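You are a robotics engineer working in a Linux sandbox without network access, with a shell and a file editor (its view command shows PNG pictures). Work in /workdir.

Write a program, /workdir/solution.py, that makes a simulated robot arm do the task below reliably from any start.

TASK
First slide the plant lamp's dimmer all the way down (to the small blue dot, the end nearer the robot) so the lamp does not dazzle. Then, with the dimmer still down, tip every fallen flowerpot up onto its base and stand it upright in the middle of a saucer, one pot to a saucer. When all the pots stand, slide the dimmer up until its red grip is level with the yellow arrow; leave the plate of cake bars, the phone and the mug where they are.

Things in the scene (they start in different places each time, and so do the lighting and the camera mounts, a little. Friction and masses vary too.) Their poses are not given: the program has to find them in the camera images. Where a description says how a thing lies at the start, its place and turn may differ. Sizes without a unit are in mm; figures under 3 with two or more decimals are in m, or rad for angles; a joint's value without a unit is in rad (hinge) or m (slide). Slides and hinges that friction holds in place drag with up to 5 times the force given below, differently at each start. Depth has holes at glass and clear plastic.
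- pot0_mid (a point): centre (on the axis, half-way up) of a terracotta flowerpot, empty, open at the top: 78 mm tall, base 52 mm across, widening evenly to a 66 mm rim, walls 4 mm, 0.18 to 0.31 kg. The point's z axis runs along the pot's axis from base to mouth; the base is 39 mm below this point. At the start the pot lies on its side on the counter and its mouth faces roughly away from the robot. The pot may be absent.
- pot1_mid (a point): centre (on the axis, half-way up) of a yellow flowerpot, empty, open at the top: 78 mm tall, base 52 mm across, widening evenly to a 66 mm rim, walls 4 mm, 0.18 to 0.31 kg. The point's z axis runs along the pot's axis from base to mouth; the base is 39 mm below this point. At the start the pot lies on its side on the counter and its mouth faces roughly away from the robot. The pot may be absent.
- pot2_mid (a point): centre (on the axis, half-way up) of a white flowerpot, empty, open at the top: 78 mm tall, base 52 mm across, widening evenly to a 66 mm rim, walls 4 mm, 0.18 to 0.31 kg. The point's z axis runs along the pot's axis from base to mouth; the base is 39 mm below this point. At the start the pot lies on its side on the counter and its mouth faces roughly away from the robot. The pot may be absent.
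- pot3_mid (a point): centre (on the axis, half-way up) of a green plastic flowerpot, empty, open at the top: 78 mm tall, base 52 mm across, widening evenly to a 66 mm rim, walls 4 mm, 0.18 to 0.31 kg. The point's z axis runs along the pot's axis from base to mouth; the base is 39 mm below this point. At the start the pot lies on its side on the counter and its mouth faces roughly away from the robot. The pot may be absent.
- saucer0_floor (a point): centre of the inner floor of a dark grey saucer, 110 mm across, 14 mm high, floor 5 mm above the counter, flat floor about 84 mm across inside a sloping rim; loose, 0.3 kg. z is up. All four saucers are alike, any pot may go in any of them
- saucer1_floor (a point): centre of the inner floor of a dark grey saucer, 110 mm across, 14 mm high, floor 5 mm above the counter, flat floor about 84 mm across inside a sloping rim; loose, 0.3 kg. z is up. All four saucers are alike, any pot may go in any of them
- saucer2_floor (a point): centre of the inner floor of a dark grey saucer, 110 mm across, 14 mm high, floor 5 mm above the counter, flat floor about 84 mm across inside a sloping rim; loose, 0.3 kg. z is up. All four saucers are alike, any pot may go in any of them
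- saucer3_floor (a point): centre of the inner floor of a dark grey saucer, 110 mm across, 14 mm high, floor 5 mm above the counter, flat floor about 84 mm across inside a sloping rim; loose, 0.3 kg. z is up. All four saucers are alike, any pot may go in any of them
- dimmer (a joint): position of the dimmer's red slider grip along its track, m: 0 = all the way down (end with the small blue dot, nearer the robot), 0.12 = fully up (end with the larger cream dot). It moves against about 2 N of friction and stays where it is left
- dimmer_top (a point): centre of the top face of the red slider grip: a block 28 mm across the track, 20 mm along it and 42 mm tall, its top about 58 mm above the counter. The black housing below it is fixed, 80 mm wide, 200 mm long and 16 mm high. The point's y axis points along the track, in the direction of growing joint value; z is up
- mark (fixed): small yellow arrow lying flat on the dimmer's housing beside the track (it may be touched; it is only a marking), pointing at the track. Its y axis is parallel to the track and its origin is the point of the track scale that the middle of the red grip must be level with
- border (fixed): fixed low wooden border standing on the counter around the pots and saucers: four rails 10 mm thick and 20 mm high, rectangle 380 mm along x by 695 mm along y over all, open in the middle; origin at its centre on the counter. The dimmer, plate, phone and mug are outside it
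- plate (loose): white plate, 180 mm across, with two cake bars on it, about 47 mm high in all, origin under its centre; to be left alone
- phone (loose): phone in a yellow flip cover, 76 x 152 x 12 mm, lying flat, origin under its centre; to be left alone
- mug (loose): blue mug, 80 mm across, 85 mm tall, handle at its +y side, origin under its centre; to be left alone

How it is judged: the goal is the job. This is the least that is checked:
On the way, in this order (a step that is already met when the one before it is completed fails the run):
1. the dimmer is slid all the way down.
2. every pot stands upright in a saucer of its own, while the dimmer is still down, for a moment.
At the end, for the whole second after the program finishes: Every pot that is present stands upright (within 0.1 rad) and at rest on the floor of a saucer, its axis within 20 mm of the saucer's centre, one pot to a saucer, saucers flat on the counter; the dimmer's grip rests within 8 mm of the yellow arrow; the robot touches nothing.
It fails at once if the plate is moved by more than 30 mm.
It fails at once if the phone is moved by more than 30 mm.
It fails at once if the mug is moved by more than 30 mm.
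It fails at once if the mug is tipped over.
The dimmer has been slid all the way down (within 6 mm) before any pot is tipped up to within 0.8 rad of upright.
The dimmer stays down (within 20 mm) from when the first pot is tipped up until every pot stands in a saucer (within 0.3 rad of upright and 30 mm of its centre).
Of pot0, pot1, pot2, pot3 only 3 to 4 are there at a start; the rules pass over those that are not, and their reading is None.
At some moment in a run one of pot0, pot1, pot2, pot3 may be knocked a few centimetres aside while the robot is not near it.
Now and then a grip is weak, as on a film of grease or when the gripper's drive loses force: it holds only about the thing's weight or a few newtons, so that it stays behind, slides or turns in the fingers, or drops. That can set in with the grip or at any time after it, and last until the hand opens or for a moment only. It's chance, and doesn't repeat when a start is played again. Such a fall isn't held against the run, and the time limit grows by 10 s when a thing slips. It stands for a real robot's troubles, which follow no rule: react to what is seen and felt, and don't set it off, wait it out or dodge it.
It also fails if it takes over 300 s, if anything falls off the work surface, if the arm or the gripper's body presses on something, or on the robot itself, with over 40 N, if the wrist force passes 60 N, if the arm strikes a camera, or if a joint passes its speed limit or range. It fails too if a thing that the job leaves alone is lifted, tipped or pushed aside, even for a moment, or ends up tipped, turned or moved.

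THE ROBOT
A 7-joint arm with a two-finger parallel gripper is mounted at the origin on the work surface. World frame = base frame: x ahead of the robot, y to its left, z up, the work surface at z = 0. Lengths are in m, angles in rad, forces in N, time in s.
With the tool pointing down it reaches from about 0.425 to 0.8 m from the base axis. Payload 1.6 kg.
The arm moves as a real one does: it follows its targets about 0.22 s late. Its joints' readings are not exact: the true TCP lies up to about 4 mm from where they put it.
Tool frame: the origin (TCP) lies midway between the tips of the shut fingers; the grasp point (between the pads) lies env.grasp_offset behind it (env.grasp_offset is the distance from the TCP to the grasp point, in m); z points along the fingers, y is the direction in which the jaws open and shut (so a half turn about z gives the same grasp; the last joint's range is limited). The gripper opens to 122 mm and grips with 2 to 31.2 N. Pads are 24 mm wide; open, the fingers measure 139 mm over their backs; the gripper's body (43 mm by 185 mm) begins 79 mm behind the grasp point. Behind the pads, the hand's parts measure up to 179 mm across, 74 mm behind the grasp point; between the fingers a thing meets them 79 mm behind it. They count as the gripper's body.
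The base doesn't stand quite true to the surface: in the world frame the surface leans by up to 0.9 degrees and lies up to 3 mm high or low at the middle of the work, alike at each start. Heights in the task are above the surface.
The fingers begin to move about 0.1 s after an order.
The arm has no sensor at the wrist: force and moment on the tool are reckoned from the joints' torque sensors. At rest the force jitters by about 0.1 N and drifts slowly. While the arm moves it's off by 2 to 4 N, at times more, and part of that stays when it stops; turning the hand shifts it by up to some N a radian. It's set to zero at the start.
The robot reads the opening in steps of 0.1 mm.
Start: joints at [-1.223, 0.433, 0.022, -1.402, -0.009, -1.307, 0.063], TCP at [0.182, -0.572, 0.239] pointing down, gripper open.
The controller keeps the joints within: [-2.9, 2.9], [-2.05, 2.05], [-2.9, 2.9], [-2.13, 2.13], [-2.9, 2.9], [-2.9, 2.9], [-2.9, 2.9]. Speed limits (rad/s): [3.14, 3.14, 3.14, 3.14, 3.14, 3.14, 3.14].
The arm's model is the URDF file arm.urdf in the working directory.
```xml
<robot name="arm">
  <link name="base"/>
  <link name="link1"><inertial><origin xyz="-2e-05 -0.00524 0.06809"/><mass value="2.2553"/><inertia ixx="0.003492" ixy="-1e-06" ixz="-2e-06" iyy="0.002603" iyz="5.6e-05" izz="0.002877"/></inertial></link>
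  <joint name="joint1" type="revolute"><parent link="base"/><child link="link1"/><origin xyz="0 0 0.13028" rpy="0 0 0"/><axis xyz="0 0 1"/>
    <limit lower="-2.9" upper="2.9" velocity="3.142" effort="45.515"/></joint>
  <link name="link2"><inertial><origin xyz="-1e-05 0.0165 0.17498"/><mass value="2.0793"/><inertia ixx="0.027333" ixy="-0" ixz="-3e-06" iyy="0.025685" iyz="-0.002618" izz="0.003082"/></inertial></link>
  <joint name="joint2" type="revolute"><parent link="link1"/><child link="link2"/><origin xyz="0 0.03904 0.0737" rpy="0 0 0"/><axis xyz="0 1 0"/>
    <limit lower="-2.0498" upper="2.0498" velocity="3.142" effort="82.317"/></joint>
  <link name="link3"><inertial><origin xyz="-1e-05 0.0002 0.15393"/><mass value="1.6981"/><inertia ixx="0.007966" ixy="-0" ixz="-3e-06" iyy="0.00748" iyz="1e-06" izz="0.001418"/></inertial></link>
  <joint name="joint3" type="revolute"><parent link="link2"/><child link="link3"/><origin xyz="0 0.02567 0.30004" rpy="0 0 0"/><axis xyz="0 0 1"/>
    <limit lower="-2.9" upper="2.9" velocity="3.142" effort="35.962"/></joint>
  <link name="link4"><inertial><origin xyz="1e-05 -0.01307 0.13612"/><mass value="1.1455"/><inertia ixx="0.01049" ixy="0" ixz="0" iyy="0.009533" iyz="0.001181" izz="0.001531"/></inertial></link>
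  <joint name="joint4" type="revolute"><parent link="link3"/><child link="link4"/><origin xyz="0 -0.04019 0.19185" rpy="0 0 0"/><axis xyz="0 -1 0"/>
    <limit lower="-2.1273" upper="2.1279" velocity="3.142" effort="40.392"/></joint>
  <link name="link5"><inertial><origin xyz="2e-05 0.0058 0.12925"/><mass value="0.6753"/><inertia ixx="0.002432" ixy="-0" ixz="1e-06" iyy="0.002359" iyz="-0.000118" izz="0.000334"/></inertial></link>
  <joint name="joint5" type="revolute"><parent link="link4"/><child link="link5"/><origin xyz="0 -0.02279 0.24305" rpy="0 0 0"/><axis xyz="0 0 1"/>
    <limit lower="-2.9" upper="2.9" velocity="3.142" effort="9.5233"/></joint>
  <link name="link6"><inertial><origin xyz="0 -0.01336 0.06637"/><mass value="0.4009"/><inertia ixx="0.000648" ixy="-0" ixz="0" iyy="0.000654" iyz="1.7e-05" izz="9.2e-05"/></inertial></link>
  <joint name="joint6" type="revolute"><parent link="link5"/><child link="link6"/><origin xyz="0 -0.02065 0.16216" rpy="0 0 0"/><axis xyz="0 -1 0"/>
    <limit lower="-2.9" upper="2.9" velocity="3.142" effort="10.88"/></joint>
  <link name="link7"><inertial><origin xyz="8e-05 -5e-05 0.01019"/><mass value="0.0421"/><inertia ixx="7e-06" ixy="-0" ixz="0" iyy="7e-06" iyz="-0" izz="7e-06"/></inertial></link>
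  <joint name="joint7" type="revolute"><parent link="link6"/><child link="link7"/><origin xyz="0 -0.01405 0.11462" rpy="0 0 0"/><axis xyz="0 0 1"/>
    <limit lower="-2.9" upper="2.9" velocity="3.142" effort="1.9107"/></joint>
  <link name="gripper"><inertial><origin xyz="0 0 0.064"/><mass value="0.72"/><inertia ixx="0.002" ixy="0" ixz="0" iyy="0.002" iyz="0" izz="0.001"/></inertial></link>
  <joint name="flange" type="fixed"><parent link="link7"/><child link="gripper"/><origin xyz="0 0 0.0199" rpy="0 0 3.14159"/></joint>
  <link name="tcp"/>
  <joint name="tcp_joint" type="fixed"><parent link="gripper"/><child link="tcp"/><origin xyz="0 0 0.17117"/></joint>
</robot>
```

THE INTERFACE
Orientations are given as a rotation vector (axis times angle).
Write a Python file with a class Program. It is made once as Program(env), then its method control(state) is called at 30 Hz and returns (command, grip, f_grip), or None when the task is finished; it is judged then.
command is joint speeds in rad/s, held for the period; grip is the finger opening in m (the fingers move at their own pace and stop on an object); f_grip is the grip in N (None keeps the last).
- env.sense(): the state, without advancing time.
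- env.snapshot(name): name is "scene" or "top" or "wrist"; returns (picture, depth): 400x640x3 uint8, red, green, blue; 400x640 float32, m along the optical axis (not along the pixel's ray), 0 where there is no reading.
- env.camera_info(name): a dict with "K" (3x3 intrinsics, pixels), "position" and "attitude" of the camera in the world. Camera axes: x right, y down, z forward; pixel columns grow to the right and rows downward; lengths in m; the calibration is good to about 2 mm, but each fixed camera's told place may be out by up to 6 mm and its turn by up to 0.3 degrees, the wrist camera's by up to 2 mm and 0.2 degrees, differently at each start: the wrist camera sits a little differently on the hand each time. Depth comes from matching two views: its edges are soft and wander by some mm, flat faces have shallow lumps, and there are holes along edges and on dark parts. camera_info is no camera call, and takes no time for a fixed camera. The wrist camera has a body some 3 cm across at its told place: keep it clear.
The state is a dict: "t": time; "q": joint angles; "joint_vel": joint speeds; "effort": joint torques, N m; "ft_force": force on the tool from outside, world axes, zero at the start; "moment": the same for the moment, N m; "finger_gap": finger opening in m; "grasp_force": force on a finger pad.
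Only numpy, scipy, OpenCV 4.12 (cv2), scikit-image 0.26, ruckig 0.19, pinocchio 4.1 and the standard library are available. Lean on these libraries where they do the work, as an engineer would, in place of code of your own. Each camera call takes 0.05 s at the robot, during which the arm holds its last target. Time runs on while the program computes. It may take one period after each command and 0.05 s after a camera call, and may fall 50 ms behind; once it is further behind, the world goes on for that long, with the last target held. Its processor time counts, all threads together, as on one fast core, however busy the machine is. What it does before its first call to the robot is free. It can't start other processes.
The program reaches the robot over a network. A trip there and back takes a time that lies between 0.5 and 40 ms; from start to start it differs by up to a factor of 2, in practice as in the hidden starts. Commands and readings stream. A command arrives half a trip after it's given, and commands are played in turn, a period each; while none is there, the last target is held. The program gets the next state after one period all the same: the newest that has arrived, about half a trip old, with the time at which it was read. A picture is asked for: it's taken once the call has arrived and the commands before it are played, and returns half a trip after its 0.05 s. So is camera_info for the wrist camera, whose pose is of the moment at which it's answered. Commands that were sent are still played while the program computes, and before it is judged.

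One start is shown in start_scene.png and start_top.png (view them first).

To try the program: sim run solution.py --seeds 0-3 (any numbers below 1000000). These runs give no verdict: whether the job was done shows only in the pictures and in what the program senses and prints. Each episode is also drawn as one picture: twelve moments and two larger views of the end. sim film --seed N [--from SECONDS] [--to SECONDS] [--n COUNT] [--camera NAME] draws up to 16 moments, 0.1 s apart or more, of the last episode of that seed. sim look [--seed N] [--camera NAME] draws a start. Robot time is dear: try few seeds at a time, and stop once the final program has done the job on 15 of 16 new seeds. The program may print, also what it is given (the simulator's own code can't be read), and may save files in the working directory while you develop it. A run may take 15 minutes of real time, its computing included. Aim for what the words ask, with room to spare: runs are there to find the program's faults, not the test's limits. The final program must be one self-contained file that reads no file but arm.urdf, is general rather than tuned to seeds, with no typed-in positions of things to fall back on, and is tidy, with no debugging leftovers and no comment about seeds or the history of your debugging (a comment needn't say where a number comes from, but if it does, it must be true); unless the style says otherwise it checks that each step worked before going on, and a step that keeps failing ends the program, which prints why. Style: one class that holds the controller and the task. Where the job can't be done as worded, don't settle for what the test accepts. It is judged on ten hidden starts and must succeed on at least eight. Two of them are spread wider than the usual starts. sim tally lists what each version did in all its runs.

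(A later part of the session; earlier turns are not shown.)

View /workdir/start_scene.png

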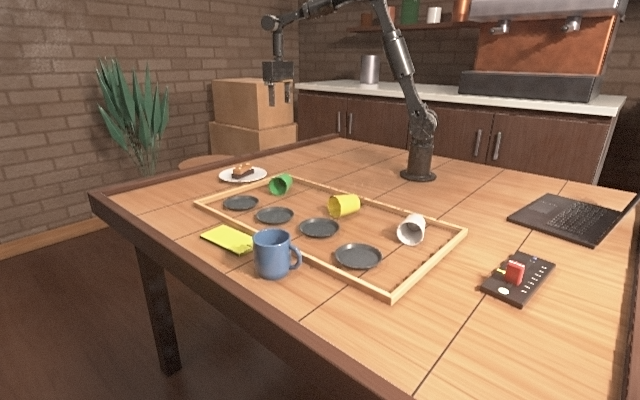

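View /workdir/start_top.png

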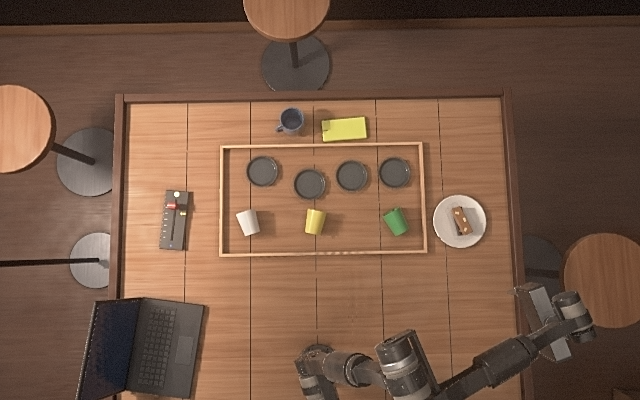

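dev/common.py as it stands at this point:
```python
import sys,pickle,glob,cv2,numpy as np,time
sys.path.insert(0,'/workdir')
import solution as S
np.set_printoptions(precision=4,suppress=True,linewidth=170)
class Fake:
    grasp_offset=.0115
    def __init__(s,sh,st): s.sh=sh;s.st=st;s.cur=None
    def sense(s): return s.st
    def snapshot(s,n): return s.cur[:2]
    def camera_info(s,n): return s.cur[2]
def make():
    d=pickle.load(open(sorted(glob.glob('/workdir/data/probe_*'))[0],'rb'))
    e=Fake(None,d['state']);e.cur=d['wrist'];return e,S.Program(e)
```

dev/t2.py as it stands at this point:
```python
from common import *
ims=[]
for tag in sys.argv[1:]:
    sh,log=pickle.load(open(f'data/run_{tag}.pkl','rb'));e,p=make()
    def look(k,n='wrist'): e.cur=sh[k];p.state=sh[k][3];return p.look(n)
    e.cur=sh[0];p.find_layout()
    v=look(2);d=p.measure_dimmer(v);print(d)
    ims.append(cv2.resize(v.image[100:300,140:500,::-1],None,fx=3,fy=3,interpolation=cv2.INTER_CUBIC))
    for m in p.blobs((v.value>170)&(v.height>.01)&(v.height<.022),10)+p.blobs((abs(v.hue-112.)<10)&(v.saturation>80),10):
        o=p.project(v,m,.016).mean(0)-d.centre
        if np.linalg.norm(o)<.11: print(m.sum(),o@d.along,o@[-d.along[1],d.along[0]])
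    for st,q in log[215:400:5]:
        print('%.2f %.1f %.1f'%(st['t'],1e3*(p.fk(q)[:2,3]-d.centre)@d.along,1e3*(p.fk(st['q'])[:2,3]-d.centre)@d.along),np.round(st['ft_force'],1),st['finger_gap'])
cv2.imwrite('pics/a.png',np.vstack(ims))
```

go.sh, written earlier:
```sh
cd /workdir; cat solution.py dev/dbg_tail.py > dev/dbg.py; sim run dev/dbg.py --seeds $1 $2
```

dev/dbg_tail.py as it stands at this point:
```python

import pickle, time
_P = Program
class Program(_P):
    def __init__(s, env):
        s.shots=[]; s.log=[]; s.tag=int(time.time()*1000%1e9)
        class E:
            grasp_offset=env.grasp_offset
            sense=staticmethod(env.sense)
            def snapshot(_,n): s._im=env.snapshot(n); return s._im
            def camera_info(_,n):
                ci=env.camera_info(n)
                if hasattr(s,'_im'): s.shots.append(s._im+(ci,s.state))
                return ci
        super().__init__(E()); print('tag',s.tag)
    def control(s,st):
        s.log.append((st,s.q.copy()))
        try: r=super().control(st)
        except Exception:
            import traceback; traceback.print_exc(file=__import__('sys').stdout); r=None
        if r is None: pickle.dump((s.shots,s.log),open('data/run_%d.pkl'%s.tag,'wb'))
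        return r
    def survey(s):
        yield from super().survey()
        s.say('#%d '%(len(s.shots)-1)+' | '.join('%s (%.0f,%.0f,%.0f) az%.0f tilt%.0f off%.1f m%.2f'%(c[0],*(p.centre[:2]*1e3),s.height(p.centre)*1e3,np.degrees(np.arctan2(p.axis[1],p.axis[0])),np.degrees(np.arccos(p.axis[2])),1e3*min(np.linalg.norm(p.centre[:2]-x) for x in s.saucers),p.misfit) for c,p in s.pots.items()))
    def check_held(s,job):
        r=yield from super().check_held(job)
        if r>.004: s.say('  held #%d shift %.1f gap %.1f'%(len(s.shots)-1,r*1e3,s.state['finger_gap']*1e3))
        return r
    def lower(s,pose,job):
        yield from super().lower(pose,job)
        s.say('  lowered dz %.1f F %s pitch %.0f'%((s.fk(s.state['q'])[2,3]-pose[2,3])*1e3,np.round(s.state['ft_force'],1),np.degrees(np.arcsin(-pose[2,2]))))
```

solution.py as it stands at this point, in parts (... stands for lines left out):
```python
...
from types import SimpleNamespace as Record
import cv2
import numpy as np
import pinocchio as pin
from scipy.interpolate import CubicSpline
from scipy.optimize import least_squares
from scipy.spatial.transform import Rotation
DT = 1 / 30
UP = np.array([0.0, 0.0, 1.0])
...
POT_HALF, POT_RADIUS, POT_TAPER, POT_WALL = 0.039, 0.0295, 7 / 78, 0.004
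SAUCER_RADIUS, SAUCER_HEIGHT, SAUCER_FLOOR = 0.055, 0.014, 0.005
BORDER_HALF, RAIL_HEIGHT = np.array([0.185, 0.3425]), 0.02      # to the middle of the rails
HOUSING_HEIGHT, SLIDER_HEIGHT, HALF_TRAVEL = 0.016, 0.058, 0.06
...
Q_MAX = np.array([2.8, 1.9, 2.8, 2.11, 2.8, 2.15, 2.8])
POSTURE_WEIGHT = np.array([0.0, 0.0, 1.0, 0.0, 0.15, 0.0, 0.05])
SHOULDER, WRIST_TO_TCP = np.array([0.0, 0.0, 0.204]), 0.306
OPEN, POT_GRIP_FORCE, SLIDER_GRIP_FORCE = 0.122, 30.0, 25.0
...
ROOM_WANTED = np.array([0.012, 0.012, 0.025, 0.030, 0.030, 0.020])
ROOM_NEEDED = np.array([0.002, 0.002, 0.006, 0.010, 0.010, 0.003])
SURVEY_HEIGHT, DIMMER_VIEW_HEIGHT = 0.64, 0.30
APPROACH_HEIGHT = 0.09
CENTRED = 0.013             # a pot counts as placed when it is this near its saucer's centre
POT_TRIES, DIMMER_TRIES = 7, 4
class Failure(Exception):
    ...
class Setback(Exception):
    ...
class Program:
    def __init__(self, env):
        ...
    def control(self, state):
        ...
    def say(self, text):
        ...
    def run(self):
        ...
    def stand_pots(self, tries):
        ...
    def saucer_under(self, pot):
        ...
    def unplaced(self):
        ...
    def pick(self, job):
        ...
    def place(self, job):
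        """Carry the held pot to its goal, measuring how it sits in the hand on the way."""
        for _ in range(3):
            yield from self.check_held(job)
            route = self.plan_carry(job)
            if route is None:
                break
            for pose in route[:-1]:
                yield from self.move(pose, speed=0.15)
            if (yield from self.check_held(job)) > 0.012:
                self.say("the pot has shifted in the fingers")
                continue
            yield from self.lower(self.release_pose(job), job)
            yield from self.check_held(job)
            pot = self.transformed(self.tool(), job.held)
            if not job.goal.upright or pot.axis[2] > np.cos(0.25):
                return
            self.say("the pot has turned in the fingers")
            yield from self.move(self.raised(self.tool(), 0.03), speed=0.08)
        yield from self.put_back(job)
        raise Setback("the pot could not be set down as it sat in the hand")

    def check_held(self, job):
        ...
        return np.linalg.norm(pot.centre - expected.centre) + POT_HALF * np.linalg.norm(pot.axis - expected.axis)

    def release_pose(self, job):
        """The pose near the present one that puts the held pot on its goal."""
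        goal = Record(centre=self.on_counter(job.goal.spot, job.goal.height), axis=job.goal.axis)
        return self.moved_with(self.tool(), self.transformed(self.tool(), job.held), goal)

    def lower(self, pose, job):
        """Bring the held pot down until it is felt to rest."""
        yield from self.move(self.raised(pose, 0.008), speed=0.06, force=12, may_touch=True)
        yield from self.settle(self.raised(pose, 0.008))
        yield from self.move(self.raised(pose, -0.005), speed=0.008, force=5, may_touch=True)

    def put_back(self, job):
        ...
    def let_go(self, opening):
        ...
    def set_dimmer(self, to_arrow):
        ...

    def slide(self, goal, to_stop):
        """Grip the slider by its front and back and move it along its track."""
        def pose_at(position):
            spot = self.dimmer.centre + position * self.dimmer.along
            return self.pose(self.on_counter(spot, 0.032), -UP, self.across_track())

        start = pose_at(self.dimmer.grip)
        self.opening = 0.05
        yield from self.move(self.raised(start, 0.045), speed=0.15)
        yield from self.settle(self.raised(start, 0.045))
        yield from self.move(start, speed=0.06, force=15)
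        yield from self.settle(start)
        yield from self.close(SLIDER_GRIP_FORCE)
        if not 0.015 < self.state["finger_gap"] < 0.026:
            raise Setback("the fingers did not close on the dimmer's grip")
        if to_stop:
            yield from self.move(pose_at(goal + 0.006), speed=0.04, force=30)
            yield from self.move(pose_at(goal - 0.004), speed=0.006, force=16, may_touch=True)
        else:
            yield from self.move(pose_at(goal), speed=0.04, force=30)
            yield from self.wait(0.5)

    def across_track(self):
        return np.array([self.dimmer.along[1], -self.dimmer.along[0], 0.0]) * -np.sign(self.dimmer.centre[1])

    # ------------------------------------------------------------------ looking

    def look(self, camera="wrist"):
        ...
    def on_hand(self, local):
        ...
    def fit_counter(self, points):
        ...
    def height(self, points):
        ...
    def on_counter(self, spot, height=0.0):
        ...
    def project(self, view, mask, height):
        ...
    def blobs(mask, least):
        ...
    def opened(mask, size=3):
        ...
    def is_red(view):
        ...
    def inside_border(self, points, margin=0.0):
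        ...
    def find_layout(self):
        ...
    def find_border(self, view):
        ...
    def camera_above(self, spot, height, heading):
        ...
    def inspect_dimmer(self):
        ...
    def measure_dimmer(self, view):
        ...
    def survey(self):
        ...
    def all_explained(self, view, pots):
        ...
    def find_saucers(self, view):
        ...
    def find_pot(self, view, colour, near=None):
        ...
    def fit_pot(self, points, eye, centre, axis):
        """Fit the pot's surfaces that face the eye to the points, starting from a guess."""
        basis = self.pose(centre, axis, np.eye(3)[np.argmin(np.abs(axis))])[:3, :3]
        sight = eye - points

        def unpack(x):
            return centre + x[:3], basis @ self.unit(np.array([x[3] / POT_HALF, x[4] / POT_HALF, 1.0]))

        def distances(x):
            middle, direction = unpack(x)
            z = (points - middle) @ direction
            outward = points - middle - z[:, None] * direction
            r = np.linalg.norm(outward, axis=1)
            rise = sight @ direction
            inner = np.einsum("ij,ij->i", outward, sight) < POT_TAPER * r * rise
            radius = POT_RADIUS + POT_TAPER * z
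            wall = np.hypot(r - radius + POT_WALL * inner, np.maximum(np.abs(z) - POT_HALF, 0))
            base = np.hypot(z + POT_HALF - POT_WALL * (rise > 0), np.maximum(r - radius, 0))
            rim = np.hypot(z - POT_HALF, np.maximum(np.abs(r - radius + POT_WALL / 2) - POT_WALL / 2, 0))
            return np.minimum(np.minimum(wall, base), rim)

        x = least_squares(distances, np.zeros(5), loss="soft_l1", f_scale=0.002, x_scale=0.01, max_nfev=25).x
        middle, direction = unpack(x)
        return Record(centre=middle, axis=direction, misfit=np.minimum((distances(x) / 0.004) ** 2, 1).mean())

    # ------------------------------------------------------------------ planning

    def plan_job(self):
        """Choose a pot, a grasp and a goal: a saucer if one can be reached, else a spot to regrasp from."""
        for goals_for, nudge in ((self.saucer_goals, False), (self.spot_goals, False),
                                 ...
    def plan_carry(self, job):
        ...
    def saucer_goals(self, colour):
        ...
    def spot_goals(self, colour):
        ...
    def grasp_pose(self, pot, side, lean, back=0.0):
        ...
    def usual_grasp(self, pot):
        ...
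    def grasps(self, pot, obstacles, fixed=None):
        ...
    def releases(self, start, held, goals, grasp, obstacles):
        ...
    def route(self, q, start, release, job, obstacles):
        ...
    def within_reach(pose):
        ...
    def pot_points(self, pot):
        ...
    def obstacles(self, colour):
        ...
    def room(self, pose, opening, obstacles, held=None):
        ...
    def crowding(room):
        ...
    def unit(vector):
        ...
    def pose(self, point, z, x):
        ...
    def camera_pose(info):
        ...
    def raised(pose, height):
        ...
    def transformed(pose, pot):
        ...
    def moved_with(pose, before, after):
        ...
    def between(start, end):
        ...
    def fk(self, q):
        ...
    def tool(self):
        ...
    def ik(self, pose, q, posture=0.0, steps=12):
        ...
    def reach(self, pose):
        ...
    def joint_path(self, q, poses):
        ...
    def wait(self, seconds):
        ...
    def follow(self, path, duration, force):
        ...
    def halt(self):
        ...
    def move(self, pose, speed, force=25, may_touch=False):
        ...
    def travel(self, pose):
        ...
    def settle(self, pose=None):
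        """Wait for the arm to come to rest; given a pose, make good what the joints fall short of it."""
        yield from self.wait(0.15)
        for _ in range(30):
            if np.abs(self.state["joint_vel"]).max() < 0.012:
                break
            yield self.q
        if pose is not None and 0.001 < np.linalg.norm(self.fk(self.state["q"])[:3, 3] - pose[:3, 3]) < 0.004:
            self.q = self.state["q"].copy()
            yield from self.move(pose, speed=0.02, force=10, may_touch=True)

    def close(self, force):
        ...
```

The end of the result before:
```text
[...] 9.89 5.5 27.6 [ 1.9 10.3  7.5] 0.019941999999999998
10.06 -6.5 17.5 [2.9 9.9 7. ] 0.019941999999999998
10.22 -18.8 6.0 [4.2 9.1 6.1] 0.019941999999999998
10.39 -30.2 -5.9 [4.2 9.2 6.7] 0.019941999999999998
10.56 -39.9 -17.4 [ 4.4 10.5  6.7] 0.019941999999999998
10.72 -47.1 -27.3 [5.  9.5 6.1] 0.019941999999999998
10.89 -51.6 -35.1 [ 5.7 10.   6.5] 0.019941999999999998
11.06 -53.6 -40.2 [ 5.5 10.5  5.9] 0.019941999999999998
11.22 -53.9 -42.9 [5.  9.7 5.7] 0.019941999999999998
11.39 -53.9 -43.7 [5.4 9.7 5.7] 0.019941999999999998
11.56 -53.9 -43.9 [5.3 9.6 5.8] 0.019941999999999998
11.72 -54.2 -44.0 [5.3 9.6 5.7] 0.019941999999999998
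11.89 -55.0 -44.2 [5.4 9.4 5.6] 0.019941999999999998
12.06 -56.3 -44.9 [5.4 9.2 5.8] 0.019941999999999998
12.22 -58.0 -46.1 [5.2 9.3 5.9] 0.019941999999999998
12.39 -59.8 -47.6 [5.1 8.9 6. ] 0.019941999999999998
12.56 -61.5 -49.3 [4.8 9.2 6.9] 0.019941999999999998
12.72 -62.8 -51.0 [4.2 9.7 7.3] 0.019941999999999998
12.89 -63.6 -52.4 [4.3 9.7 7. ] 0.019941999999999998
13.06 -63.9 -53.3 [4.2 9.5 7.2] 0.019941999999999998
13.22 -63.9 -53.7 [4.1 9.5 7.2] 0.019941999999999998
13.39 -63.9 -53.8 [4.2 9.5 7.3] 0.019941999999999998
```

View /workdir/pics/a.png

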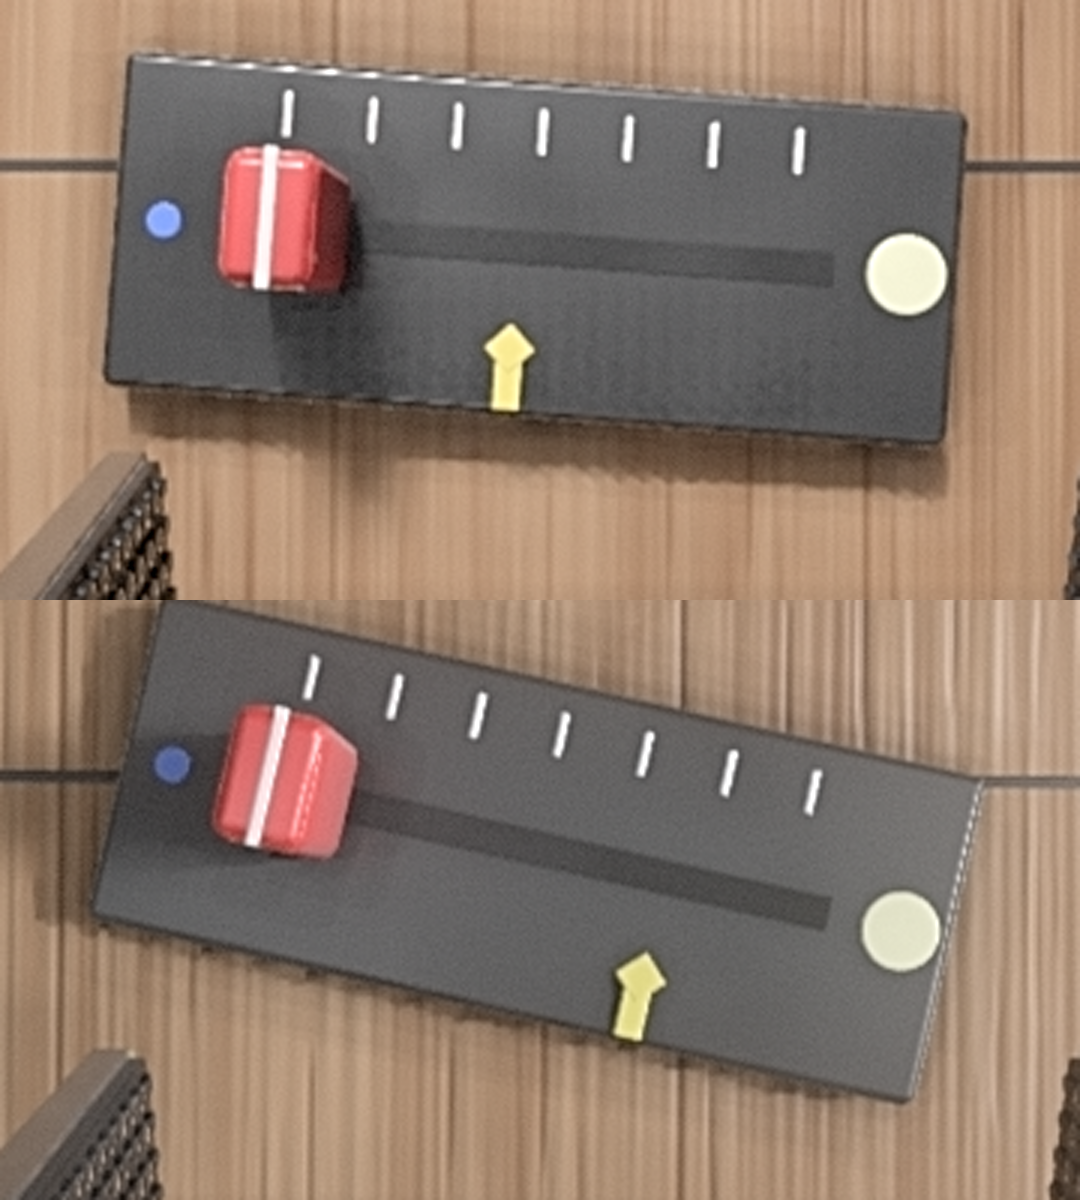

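```bash
cd /workdir; python - <<'E'
s=open('solution.py').read()
a=s.index("        if to_stop:\n");b=s.index("    def across_track")
s=s[:a]+'''        # The arm yields to the slider's drag, so the target is led on until the hand itself has arrived.
        target, arrival = self.dimmer.grip, goal - 0.008 * to_stop
        for _ in range(7):
            before = reached()
            step = arrival - before
            if abs(step) < 0.0012 or abs(target - before) > 0.035:
                break
            target += step
            yield from self.move(pose_at(target), speed=0.04 if abs(step) > 0.03 else 0.02, force=30)
            yield from self.wait(0.3)
            if to_stop and abs(reached() - goal) < 0.006 and abs(reached() - before) < 0.25 * abs(step):
                break
        yield from self.halt()

'''+s[b:]
s=s.replace('''        start = pose_at(self.dimmer.grip)
''','''        def reached():
            return (self.fk(self.state["q"])[:2, 3] - self.dimmer.centre) @ self.dimmer.along

        start = pose_at(self.dimmer.grip)
''')
s=s.replace('''        yield from self.move(self.raised(pose, 0.008), speed=0.06, force=12, may_touch=True)
        yield from self.settle(self.raised(pose, 0.008))
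        yield from self.move(self.raised(pose, -0.005), speed=0.008, force=5, may_touch=True)''','''        self.q = self.state["q"].copy()         # takes up the arm's sag under the pot's weight
        yield from self.move(self.raised(pose, 0.008), speed=0.05, force=12, may_touch=True)
        yield from self.settle(self.raised(pose, 0.008))
        yield from self.move(self.raised(pose, -0.008), speed=0.015, force=7, may_touch=True)''')
s=s.replace("def lower(self, pose, job)","def lower(self, pose)").replace("self.lower(self.release_pose(job), job)","self.lower(self.release_pose(job))")
s=s.replace("- pose[:3, 3]) < 0.004:","- pose[:3, 3]) < 0.006:")
open('solution.py','w').write(s)
E
sed -i 's/lower(s,pose,job)/lower(s,pose)/; s/lower(pose,job)/lower(pose)/' dev/dbg_tail.py; bash dev/go.sh 0-1 --film
```

```text
seed 0: ran (97.47 s, 6.73 s of it while the program computed)
  peaks (forces smoothed over 0.04 s; joint_speed as a share of its limit): {'wrist_N': 18.45, 'joint_speed': 0.47}
  printed:
    tag 226362488
      4.3 s  dimmer at 71.8 mm, wanted 0.0 mm
     17.1 s  dimmer at 1.9 mm, wanted 0.0 mm
     19.4 s  #3 t (459,-189,28) az-1 tilt84 off160.7 m0.15 | w (446,202,28) az25 tilt84 off174.6 m0.12 | g (446,27,28) az-8 tilt85 off193.9 m0.10
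     19.4 s  moving the terracotta pot to a saucer
     33.1 s    lowered dz 0.3 F [-8.5 -2.1  5.4] pitch 50
     36.9 s  #8 t (604,-263,61) az-24 tilt5 off3.8 m0.28 | w (448,204,28) az24 tilt85 off172.5 m0.11 | g (446,27,28) az-7 tilt85 off193.5 m0.12
     36.9 s  moving the terracotta pot to a saucer
     43.0 s    held #10 shift 7.0 gap 59.6
     47.3 s    lowered dz 0.4 F [-6.4 -0.2  3.8] pitch 51
     51.3 s  #13 t (606,-267,62) az-32 tilt3 off7.4 m0.29 | w (449,204,29) az22 tilt85 off171.2 m0.13 | g (447,27,28) az-7 tilt86 off193.3 m0.09
     51.3 s  moving the terracotta pot to a saucer
     54.2 s  setback: the pot is not where it was
     57.0 s  #15 t (571,-256,61) az-28 tilt3 off18.2 m0.27 | w (449,204,29) az22 tilt86 off171.2 m0.11 | g (447,28,28) az-8 tilt85 off193.1 m0.11
     57.0 s  moving the terracotta pot to a saucer
     64.6 s    held #17 shift 5.9 gap 59.7
     69.2 s    lowered dz 0.4 F [-0.6 -1.1 -0.5] pitch 50
     75.3 s  #20 t (583,-269,65) az-64 tilt6 off11.8 m0.33 | w (448,203,29) az24 tilt85 off172.7 m0.13 | g (447,28,28) az-8 tilt85 off194.1 m0.11
     75.3 s  moving the terracotta pot to a saucer
     78.6 s  setback: the pot is not where it was
     81.6 s  #22 t (583,-268,61) az-68 tilt3 off11.0 m0.29 | w (446,203,28) az23 tilt84 off174.2 m0.10 | g (446,28,28) az-8 tilt85 off194.0 m0.11
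     81.6 s  moving the terracotta pot to a saucer
     85.6 s  setback: the pot is not where it was
     89.3 s  #24 t (583,-268,64) az-38 tilt5 off11.7 m0.31 | w (449,204,29) az22 tilt86 off171.1 m0.11 | g (447,28,28) az-8 tilt85 off192.5 m0.11
     89.3 s  moving the terracotta pot to a saucer
     92.3 s  setback: the pot is not where it was
     95.4 s  #26 t (583,-269,65) az-62 tilt5 off11.6 m0.32 | w (449,204,28) az23 tilt85 off171.8 m0.14 | g (447,28,28) az-8 tilt85 off193.2 m0.11
     95.4 s  giving up: the terracotta pot is not in a saucer after 7 tries
seed 1: ran (95.51 s, 8.52 s of it while the program computed)
  peaks (forces smoothed over 0.04 s; joint_speed as a share of its limit): {'wrist_N': 12.58, 'joint_speed': 0.49}
  printed:
    tag 226362523
      4.4 s  dimmer at 95.9 mm, wanted 0.0 mm
     16.6 s  dimmer at 1.1 mm, wanted 0.0 mm
     18.9 s  #3 t (439,170,28) az7 tilt84 off180.7 m0.12 | y (486,47,28) az20 tilt85 off154.8 m0.12 | w (476,-62,28) az3 tilt86 off152.3 m0.11 | g (475,-254,29) az-36 tilt86 off148.3 m0.14
     18.9 s  moving the green pot to a saucer
     32.2 s    lowered dz 0.6 F [-3.4  7.3  7.8] pitch 40
     36.6 s  #8 t (439,170,28) az5 tilt85 off180.1 m0.11 | y (486,47,28) az20 tilt85 off155.0 m0.11 | w (476,-61,28) az4 tilt84 off151.9 m0.15 | g (619,-289,56) az-8 tilt2 off8.4 m0.24
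     36.6 s  moving the green pot to a saucer
     47.2 s    lowered dz 0.8 F [-2.7  4.8  9.3] pitch 51
     51.1 s  #13 t (439,170,28) az8 tilt85 off180.7 m0.13 | y (486,50,28) az16 tilt86 off154.9 m0.13 | w (439,-13,28) az-25 tilt84 off203.1 m0.13 | g (621,-289,59) az-63 tilt3 off6.7 m0.30
     51.1 s  moving the green pot to a saucer
     58.7 s    held #15 shift 5.3 gap 60.2
     62.4 s    lowered dz 0.4 F [0.2 4.4 7.1] pitch 51
     66.5 s  #18 t (439,171,28) az6 tilt84 off180.8 m0.13 | y (486,49,28) az16 tilt84 off154.6 m0.12 | w (439,-13,29) az-23 tilt85 off203.3 m0.13 | g (616,-290,62) az-59 tilt3 off9.3 m0.34
     66.5 s  moving the green pot to a saucer
     70.0 s  setback: the pot is not where it was
     73.1 s  #20 t (440,171,29) az7 tilt85 off179.7 m0.12 | y (486,49,28) az16 tilt86 off155.5 m0.14 | w (439,-13,28) az-24 tilt85 off203.3 m0.12 | g (616,-290,59) az-64 tilt3 off9.3 m0.24
     73.1 s  moving the green pot to a saucer
     76.4 s  setback: the pot is not where it was
     79.5 s  #22 t (439,170,28) az5 tilt86 off180.5 m0.12 | y (487,49,28) az17 tilt85 off154.4 m0.12 | w (443,-15,29) az156 tilt107 off198.5 m0.15 | g (616,-290,62) az-5 tilt2 off8.7 m0.29
     79.5 s  moving the green pot to a saucer
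     82.7 s  setback: the pot is not where it was
     85.4 s  #24 t (439,170,28) az6 tilt85 off180.7 m0.11 | y (487,49,28) az16 tilt85 off154.2 m0.14 | w (439,-13,28) az-23 tilt86 off203.5 m0.13 | g (616,-289,57) az-86 tilt2 off9.0 m0.23
     85.4 s  moving the green pot to a saucer
     89.4 s  setback: the pot is not where it was
     93.0 s  #26 t (439,171,28) az6 tilt85 off180.5 m0.11 | y (486,49,28) az16 tilt85 off155.7 m0.14 | w (440,-13,28) az-23 tilt85 off203.1 m0.15 | g (616,-289,61) az-61 tilt2 off9.0 m0.28
     93.0 s  giving up: the green pot is not in a saucer after 7 tries
seed 0 drawn, picture: /workdir/pics/film_12_0.png
seed 1 drawn, picture: /workdir/pics/film_12_1.png
2 run
```

```bash
cd /workdir; cat > dev/show.py <<'E'
from common import *
rows=[]
for a in sys.argv[1:]:
    tag,k=a.split(':');k=int(k)
    sh,log=pickle.load(open(f'data/run_{tag}.pkl','rb'));e,p=make()
    e.cur=sh[k];p.state=sh[k][3];v=p.look()
    c=cv2.applyColorMap(np.clip((v.height+.01)/.11*255,0,255).astype(np.uint8),cv2.COLORMAP_JET);c[~v.valid]=0
    rows.append(np.hstack([v.image[...,::-1],c]))
cv2.imwrite('pics/a.png',np.vstack(rows))
E
python dev/show.py 226362488:8 226362488:14 226362523:22 226362523:7
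```

View /workdir/pics/a.png

View /workdir/pics/film_12_0.png

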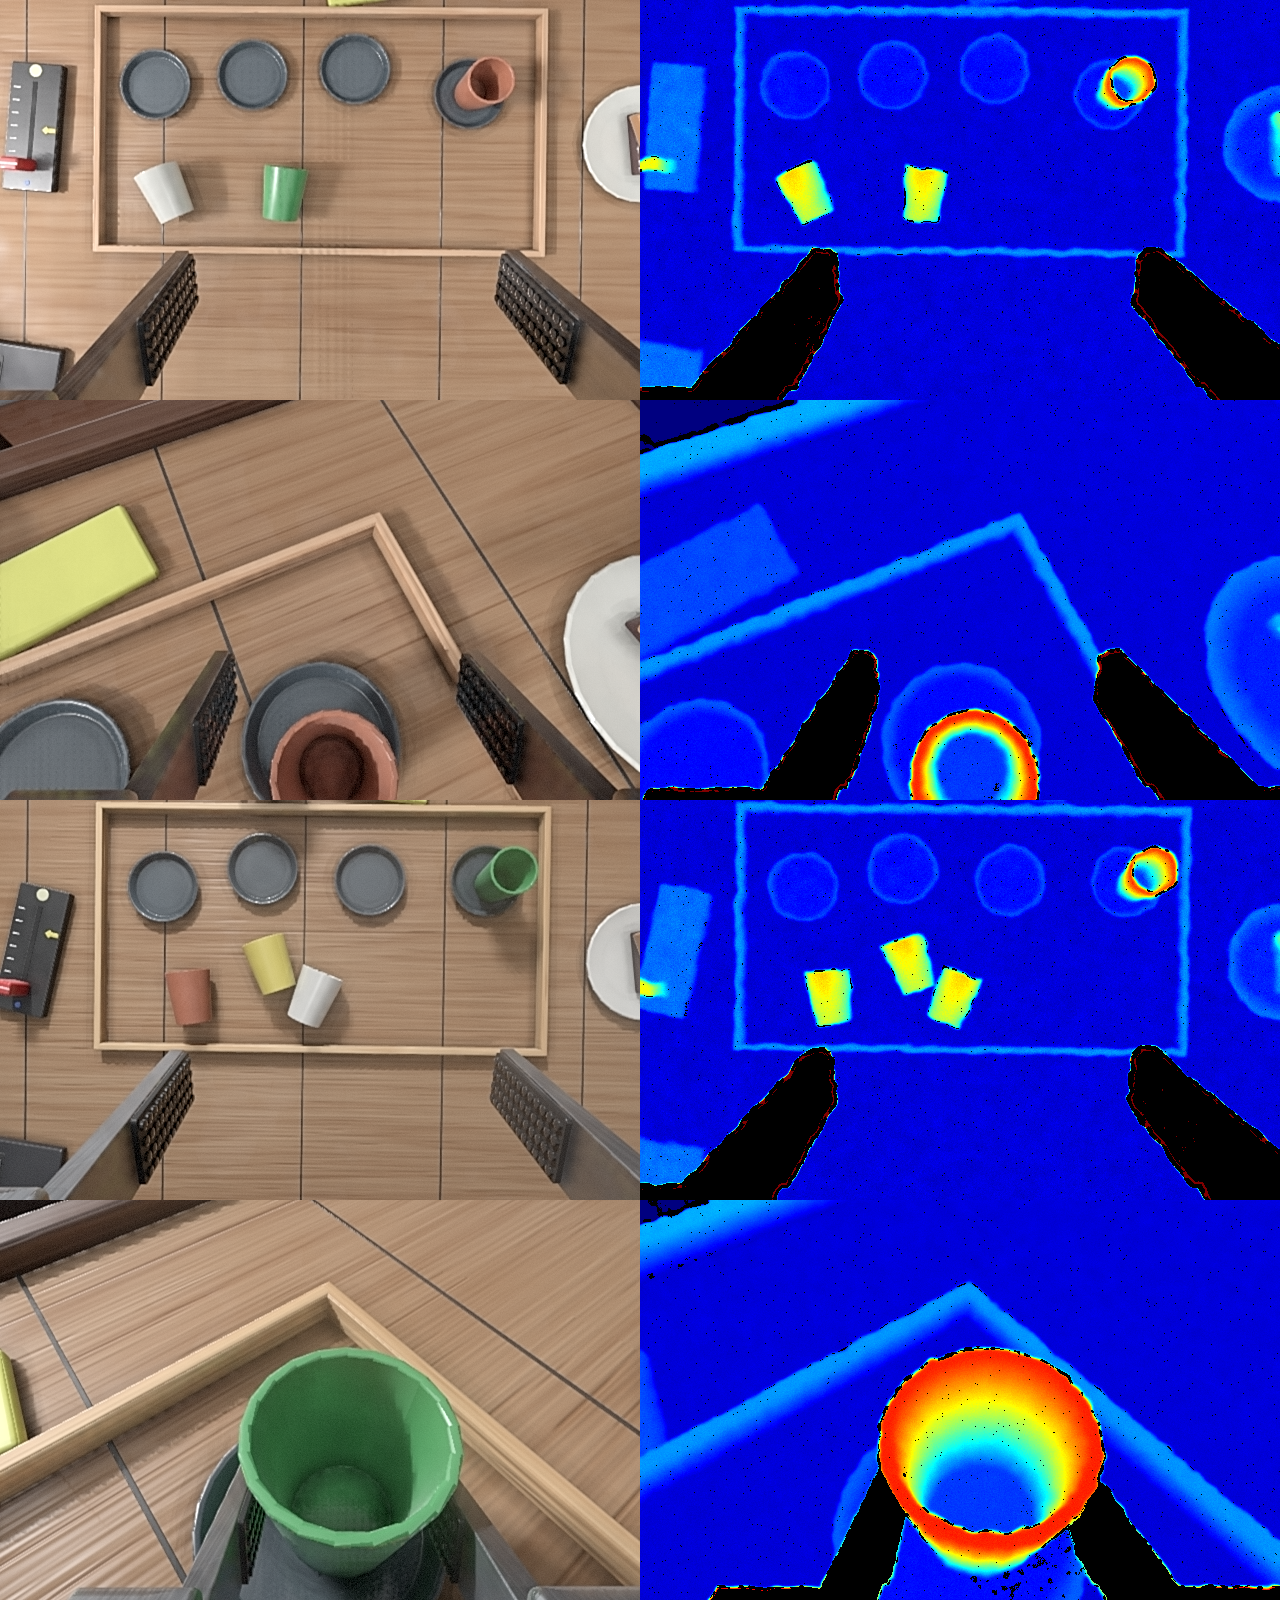

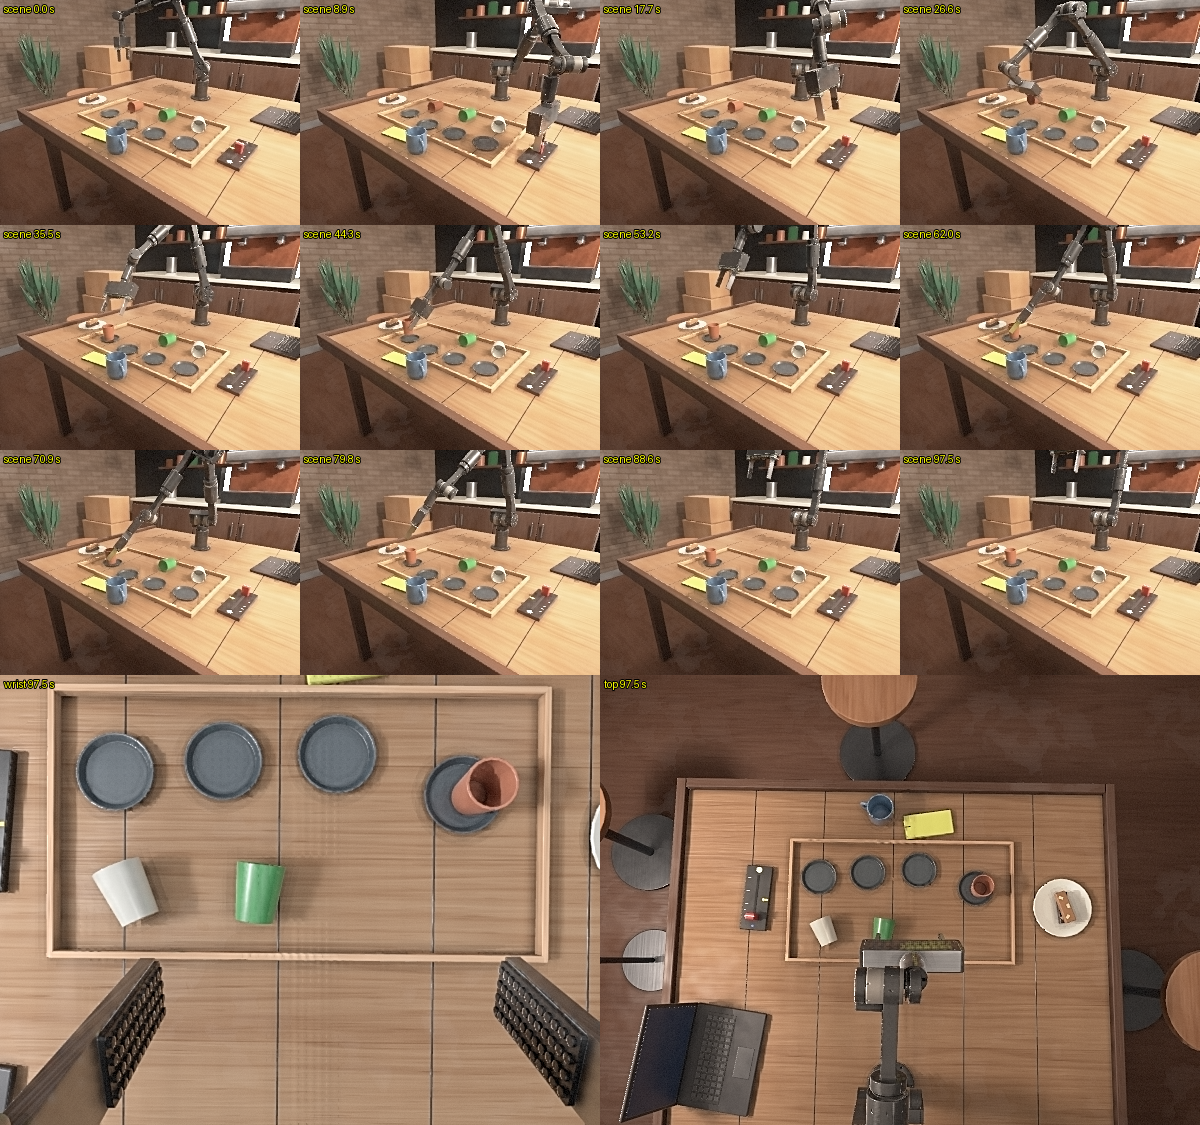

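```bash
cd /workdir; python - <<'E'
s=open('solution.py').read()
s=s.replace('''        x = least_squares(distances, np.zeros(5), loss="soft_l1", f_scale=0.002, x_scale=0.01, max_nfev=25).x
        middle, direction = unpack(x)
        return Record(centre=middle, axis=direction, misfit=np.minimum((distances(x) / 0.004) ** 2, 1).mean())
''','''        def residuals(x):
            # The pot cannot reach into the counter, and unless it is held it rests on it or on a saucer.
            middle, direction = unpack(x)
            ends = np.array([-POT_HALF, POT_HALF])
            level = np.hypot(direction[0], direction[1])
            lowest = np.min(self.height(middle) + ends * direction[2] - (POT_RADIUS + POT_TAPER * ends) * level)
            unrest = lowest - np.clip(lowest, -0.002, np.inf if self.holding else SAUCER_FLOOR)
            return np.append(distances(x), np.full(len(points) // 3, unrest))

        x = least_squares(residuals, np.zeros(5), loss="soft_l1", f_scale=0.002, x_scale=0.01, max_nfev=25).x
        middle, direction = unpack(x)
        return Record(centre=middle, axis=direction, misfit=np.minimum((residuals(x) / 0.004) ** 2, 1).sum() / len(points))
''')
open('solution.py','w').write(s)
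E
cat > dev/t3.py <<'E'
from common import *
def fmt(p,c,x,sa):
    if x is None: return c[0]+' None'
    d=min([x.centre[:2]-s for s in sa],key=np.linalg.norm)*1e3 if sa else [0,0]
    return '%s (%.0f,%.0f,%.0f) az%.0f tilt%.0f off(%.1f,%.1f) m%.2f'%(c[0],*(x.centre[:2]*1e3),p.height(x.centre)*1e3,np.degrees(np.arctan2(x.axis[1],x.axis[0])),np.degrees(np.arccos(x.axis[2])),*d,x.misfit)
if __name__=='__main__':
  for tag in sys.argv[1:]:
    sh,log=pickle.load(open(f'data/run_{tag}.pkl','rb'));e,p=make()
    def look(k,n='wrist'): e.cur=sh[k];p.state=sh[k][3];return p.look(n)
    e.cur=sh[0];p.find_layout()
    for k in range(3,len(sh)):
        v=look(k)
        if v.origin[2]>.55:
            p.holding=False;p.border=p.find_border(v);sa=p.find_saucers(v);out=[]
            for c in("terracotta", "yellow", "white", "green"):
                x=p.find_pot(v,c)
                if x:
                    p.pots[c]=x;out.append(fmt(p,c,x,sa))
            print(k,len(sa),' | '.join(out))
            p.saucers=sa
        elif sh[k][3]['finger_gap']>.07:
            sa=p.find_saucers(v)
            for c,x in p.pots.items():
                if x.axis[2]>.9: print('   close',k,fmt(p,c,p.find_pot(v,c,near=x),sa),[np.round(1e3*min([s-t for t in p.saucers],key=np.linalg.norm),1) for s in sa])
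        else:
            sa=p.find_saucers(v);print('   held',k,[np.round(1e3*min([s-t for t in p.saucers],key=np.linalg.norm),1) for s in sa])
E
OMP_NUM_THREADS=1 python dev/t3.py 226362488 226362523; sed -i 's/215:400:5/290:440:6/; /for m in p.blobs/,+2d' dev/t2.py;  python dev/t2.py 226362488 226362523
```

```text
3 4 t (459,-189,28) az-1 tilt84 off(-145.4,68.3) m0.15 | w (449,204,28) az25 tilt85 off(-169.4,-24.2) m0.12 | g (446,27,28) az-8 tilt85 off(-187.2,-50.3) m0.10
   held 5 [array([-165.6,   40.2]), array([-237.7,   21.6]), array([-153.2,  -50.5]), array([-200. ,  -68.8])]
   held 6 [array([0.9, 6.2]), array([3.7, 3.8])]
   held 7 [array([1.2, 6.3]), array([4.2, 2.7])]
8 4 t (602,-263,47) az-2 tilt7 off(-3.8,-3.1) m0.29 | w (448,204,28) az24 tilt85 off(-170.4,-24.3) m0.11 | g (447,27,28) az-7 tilt85 off(-186.6,-50.0) m0.11
   close 9 t (607,-258,43) az2 tilt1 off(-0.8,-3.8) m0.14 [array([2.1, 5.9]), array([0.6, 6.2])]
   held 10 [array([1.6, 7.3]), array([3. , 6.1])]
   held 11 [array([1.3, 6.9]), array([2.7, 5.8])]
   held 12 [array([ 29.6, -96.1]), array([ 11.6, -22.5]), array([27.3, 78.3])]
13 4 t (605,-266,46) az-37 tilt4 off(-0.8,-6.5) m0.25 | w (447,203,28) az23 tilt84 off(-171.3,-25.3) m0.13 | g (447,27,28) az-7 tilt86 off(-186.6,-50.4) m0.09
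   close 14 t (574,-251,43) az95 tilt1 off(-18.7,0.3) m0.11 [array([-12.8,   7.4]), array([0.9, 6.5])]
15 4 t (570,-256,47) az18 tilt6 off(-19.7,2.3) m0.32 | w (449,204,29) az22 tilt86 off(-169.5,-24.6) m0.11 | g (447,28,28) az-8 tilt85 off(-186.5,-49.8) m0.11
   close 16 t (575,-250,44) az-118 tilt1 off(-19.1,2.0) m0.14 [array([5. , 7.1])]
   held 17 [array([0.2, 8.2])]
   held 18 [array([1.3, 9.5])]
   held 19 [array([-0.4,  9. ])]
20 4 t (582,-266,47) az-71 tilt5 off(-5.2,-8.8) m0.31 | w (448,203,29) az24 tilt85 off(-170.9,-25.1) m0.13 | g (447,28,28) az-8 tilt85 off(-187.5,-50.1) m0.11
   close 21 t (587,-261,43) az-4 tilt0 off(-3.0,-10.5) m0.13 [array([2.8, 7. ])]
22 4 t (582,-267,46) az-63 tilt3 off(-4.7,-8.9) m0.30 | w (446,203,28) az22 tilt85 off(-172.4,-25.4) m0.10 | g (446,28,28) az-8 tilt85 off(-187.7,-48.9) m0.11
   close 23 t (590,-261,43) az177 tilt1 off(-2.4,-13.3) m0.09 [array([ 5. , 10.6])]
24 4 t (582,-266,46) az-62 tilt4 off(-6.1,-8.9) m0.30 | w (449,204,29) az22 tilt86 off(-169.3,-24.3) m0.11 | g (447,28,28) az-8 tilt85 off(-185.9,-50.1) m0.11
   close 25 t (587,-261,43) az-123 tilt1 off(-2.4,-10.1) m0.12 [array([1.8, 6.3])]
26 4 t (583,-266,47) az-90 tilt6 off(-4.7,-8.5) m0.29 | w (449,204,28) az23 tilt85 off(-170.1,-23.8) m0.14 | g (447,28,28) az-8 tilt85 off(-186.7,-49.4) m0.11
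3 4 t (439,170,28) az7 tilt84 off(-173.8,-49.6) m0.12 | y (487,47,28) az21 tilt86 off(-153.5,-18.9) m0.12 | w (476,-62,28) az3 tilt86 off(-147.1,38.7) m0.11 | g (475,-254,29) az-36 tilt86 off(-146.0,26.0) m0.14
   held 5 [array([-42. ,  -0.2]), array([-148.4,   29.4])]
   held 6 [array([6.2, 8.8])]
   held 7 [array([6., 7.])]
8 4 t (439,170,28) az5 tilt85 off(-173.1,-50.0) m0.11 | y (486,47,28) az20 tilt85 off(-153.9,-18.6) m0.11 | w (476,-61,28) az4 tilt84 off(-146.9,38.8) m0.15 | g (618,-289,45) az3 tilt3 off(-4.6,-7.2) m0.20
   close 9 g (622,-282,44) az47 tilt0 off(-3.3,-8.8) m0.13 [array([3.4, 7.7]), array([2.5, 7.3])]
   held 10 []
   held 11 [array([1.9, 7.3]), array([4.3, 7.7])]
   held 12 [array([2.4, 9.3]), array([2. , 7.5])]
13 4 t (439,170,28) az8 tilt85 off(-173.6,-50.0) m0.13 | y (486,50,28) az16 tilt86 off(-154.0,-16.1) m0.13 | w (439,-13,28) az-25 tilt84 off(-183.8,86.4) m0.13 | g (621,-287,46) az-53 tilt4 off(0.2,-5.4) m0.21
   close 14 g (627,-282,43) az-98 tilt1 off(-0.4,-8.4) m0.14 [array([6.7, 8.7])]
   held 15 [array([7.3, 9. ])]
   held 16 [array([6.8, 8.6])]
   held 17 [array([6.4, 9. ])]
18 4 t (439,171,28) az6 tilt84 off(-173.8,-49.8) m0.13 | y (486,49,28) az16 tilt84 off(-153.6,-16.8) m0.12 | w (439,-13,29) az-23 tilt85 off(-184.0,86.9) m0.13 | g (615,-289,45) az-20 tilt3 off(-6.0,-6.8) m0.25
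   close 19 g (622,-282,43) az-86 tilt1 off(-5.8,-9.3) m0.13 [array([6.4, 9.1])]
20 4 t (440,171,29) az7 tilt85 off(-172.9,-49.2) m0.12 | y (486,49,28) az16 tilt86 off(-154.6,-16.7) m0.14 | w (439,-13,28) az-24 tilt85 off(-183.8,87.0) m0.12 | g (615,-289,46) az-68 tilt3 off(-5.9,-6.6) m0.20
   close 21 g (621,-282,44) az-80 tilt1 off(-5.8,-9.4) m0.13 [array([6.4, 9.2])]
22 4 t (439,170,28) az5 tilt86 off(-173.4,-50.1) m0.12 | y (487,49,28) az17 tilt85 off(-153.5,-16.6) m0.12 | w (439,-13,28) az-23 tilt84 off(-183.8,86.8) m0.15 | g (616,-288,45) az-65 tilt3 off(-5.0,-6.0) m0.23
   close 23 g (618,-285,43) az47 tilt1 off(-6.3,-9.8) m0.14 [array([0.9, 5.4]), array([3.5, 7.3])]
24 4 t (439,170,28) az7 tilt85 off(-173.6,-50.1) m0.11 | y (487,49,28) az16 tilt85 off(-153.3,-16.5) m0.14 | w (439,-13,28) az-23 tilt86 off(-183.8,87.3) m0.13 | g (615,-288,45) az-80 tilt3 off(-5.5,-6.3) m0.20
   close 25 g (624,-284,43) az-170 tilt1 off(-5.4,-10.7) m0.10 [array([8.2, 9.2])]
26 4 t (439,171,28) az6 tilt85 off(-173.5,-49.8) m0.11 | y (486,49,28) az16 tilt85 off(-154.8,-17.2) m0.14 | w (440,-13,28) az-23 tilt85 off(-183.6,86.7) m0.15 | g (616,-287,45) az-88 tilt3 off(-5.6,-5.9) m0.22
namespace(centre=array([0.5531, 0.419 ]), along=array([ 0.9969, -0.0791]), grip=np.float64(-0.058137422577058215), arrow=np.float64(-0.003924927896775182))
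9.83 -33.0 -8.4 [ 1.8 -7.3  6.7] 0.019941999999999998
10.03 -47.0 -22.6 [-0.  -7.6  6.4] 0.019941999999999998
10.23 -58.0 -36.0 [ 1.5 -7.3  6.1] 0.019941999999999998
10.43 -64.9 -46.9 [ 1.4 -7.   5.9] 0.019941999999999998
10.63 -67.5 -53.8 [ 1.2 -6.6  6.2] 0.019941999999999998
10.83 -67.7 -56.8 [ 1.  -6.5  6.8] 0.019941999999999998
11.03 -67.7 -57.4 [ 1.  -6.3  6.5] 0.019941999999999998
11.23 -67.7 -57.5 [ 1.  -6.3  6.4] 0.019941999999999998
11.43 -68.7 -57.6 [ 0.9 -6.2  6.4] 0.019941999999999998
11.63 -74.8 -59.1 [ 0.9 -6.   6.5] 0.019941999999999998
11.83 -78.4 -61.0 [ 5.6 -5.2  3.3] 0.019941999999999998
12.03 -78.4 -61.1 [ 8.4 -4.2  1.5] 0.019941999999999998
12.23 -78.4 -61.1 [ 8.7 -3.9  1.2] 0.019941999999999998
12.43 -78.5 -61.1 [ 8.7 -3.9  1.2] 0.019941999999999998
12.63 -83.8 -61.1 [ 9.5 -3.8  0.3] 0.019941999999999998
12.83 -85.7 -61.1 [12.9 -2.8 -3.7] 0.019941999999999998
13.03 -85.7 -61.2 [13.7 -2.5 -4.5] 0.019941999999999998
13.23 -85.7 -61.2 [14.  -2.3 -4.6] 0.019941999999999998
13.43 -61.1 -61.1 [12.2 -2.9 -3.7] 0.019941999999999998
13.63 -61.1 -60.9 [ 3.4 -5.9  2.5] 0.020059999999999998
13.83 -61.1 -60.9 [ 0.7 -6.7  3.7] 0.020059999999999998
14.03 -61.1 -61.4 [-4.3 -8.  -0.3] 0.046964
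14.23 -61.1 -61.6 [-5.4 -9.  -0.1] 0.049914
14.43 -61.1 -62.4 [-5.  -9.9 -0.4] 0.050032
14.63 -61.1 -61.9 [ -5.2 -10.1  -1.3] 0.050032
namespace(centre=array([0.5114, 0.4222]), along=array([ 0.9754, -0.2204]), grip=np.float64(-0.0588446959886485), arrow=np.float64(0.030260938360648255))
9.83 12.8 33.0 [ 2.  10.   8.6] 0.019941999999999998
10.03 -0.3 22.8 [2.5 9.6 7. ] 0.019941999999999998
10.23 -14.9 10.0 [4.2 9.2 6.4] 0.019941999999999998
10.43 -29.6 -4.2 [4.3 9.7 7.1] 0.019941999999999998
10.63 -43.1 -18.5 [ 4.8 10.3  6.1] 0.019941999999999998
10.83 -54.2 -31.8 [ 5.5 10.   6.3] 0.019941999999999998
11.03 -62.1 -42.8 [ 5.5 10.5  5.7] 0.019941999999999998
11.23 -66.6 -50.8 [4.6 9.3 5.5] 0.019941999999999998
11.43 -68.2 -55.5 [4.8 9.1 5.5] 0.019941999999999998
11.63 -68.4 -57.4 [5.1 9.1 5.6] 0.019941999999999998
11.83 -68.4 -57.8 [5.  8.9 5.4] 0.019941999999999998
12.03 -68.4 -57.8 [5.1 8.8 5.4] 0.019941999999999998
12.23 -69.4 -57.8 [5.  8.8 5.4] 0.019941999999999998
12.43 -75.6 -59.4 [4.7 8.5 6.2] 0.019941999999999998
12.63 -78.4 -59.7 [ 9.1 10.5  3.2] 0.019941999999999998
12.83 -78.4 -59.7 [10.5 11.5  2. ] 0.019941999999999998
13.03 -78.4 -59.7 [10.8 11.7  1.9] 0.019941999999999998
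13.23 -69.0 -59.7 [10.7 11.7  2. ] 0.019941999999999998
13.43 -59.7 -59.6 [ 5.5 10.4  5.6] 0.019941999999999998
13.63 -59.7 -59.6 [3.  9.1 6.6] 0.019941999999999998
13.83 -59.7 -62.2 [-1.8  7.1  0.2] 0.037995999999999995
14.03 -59.7 -60.4 [-1.9  9.1 -1.1] 0.049796
14.23 -59.7 -60.3 [-1.4  8.7 -0.5] 0.050032
14.43 -59.7 -60.1 [-2.4  8.4 -0.9] 0.050032
14.63 -59.7 -60.6 [-2.1  9.3 -1.8] 0.050032
```

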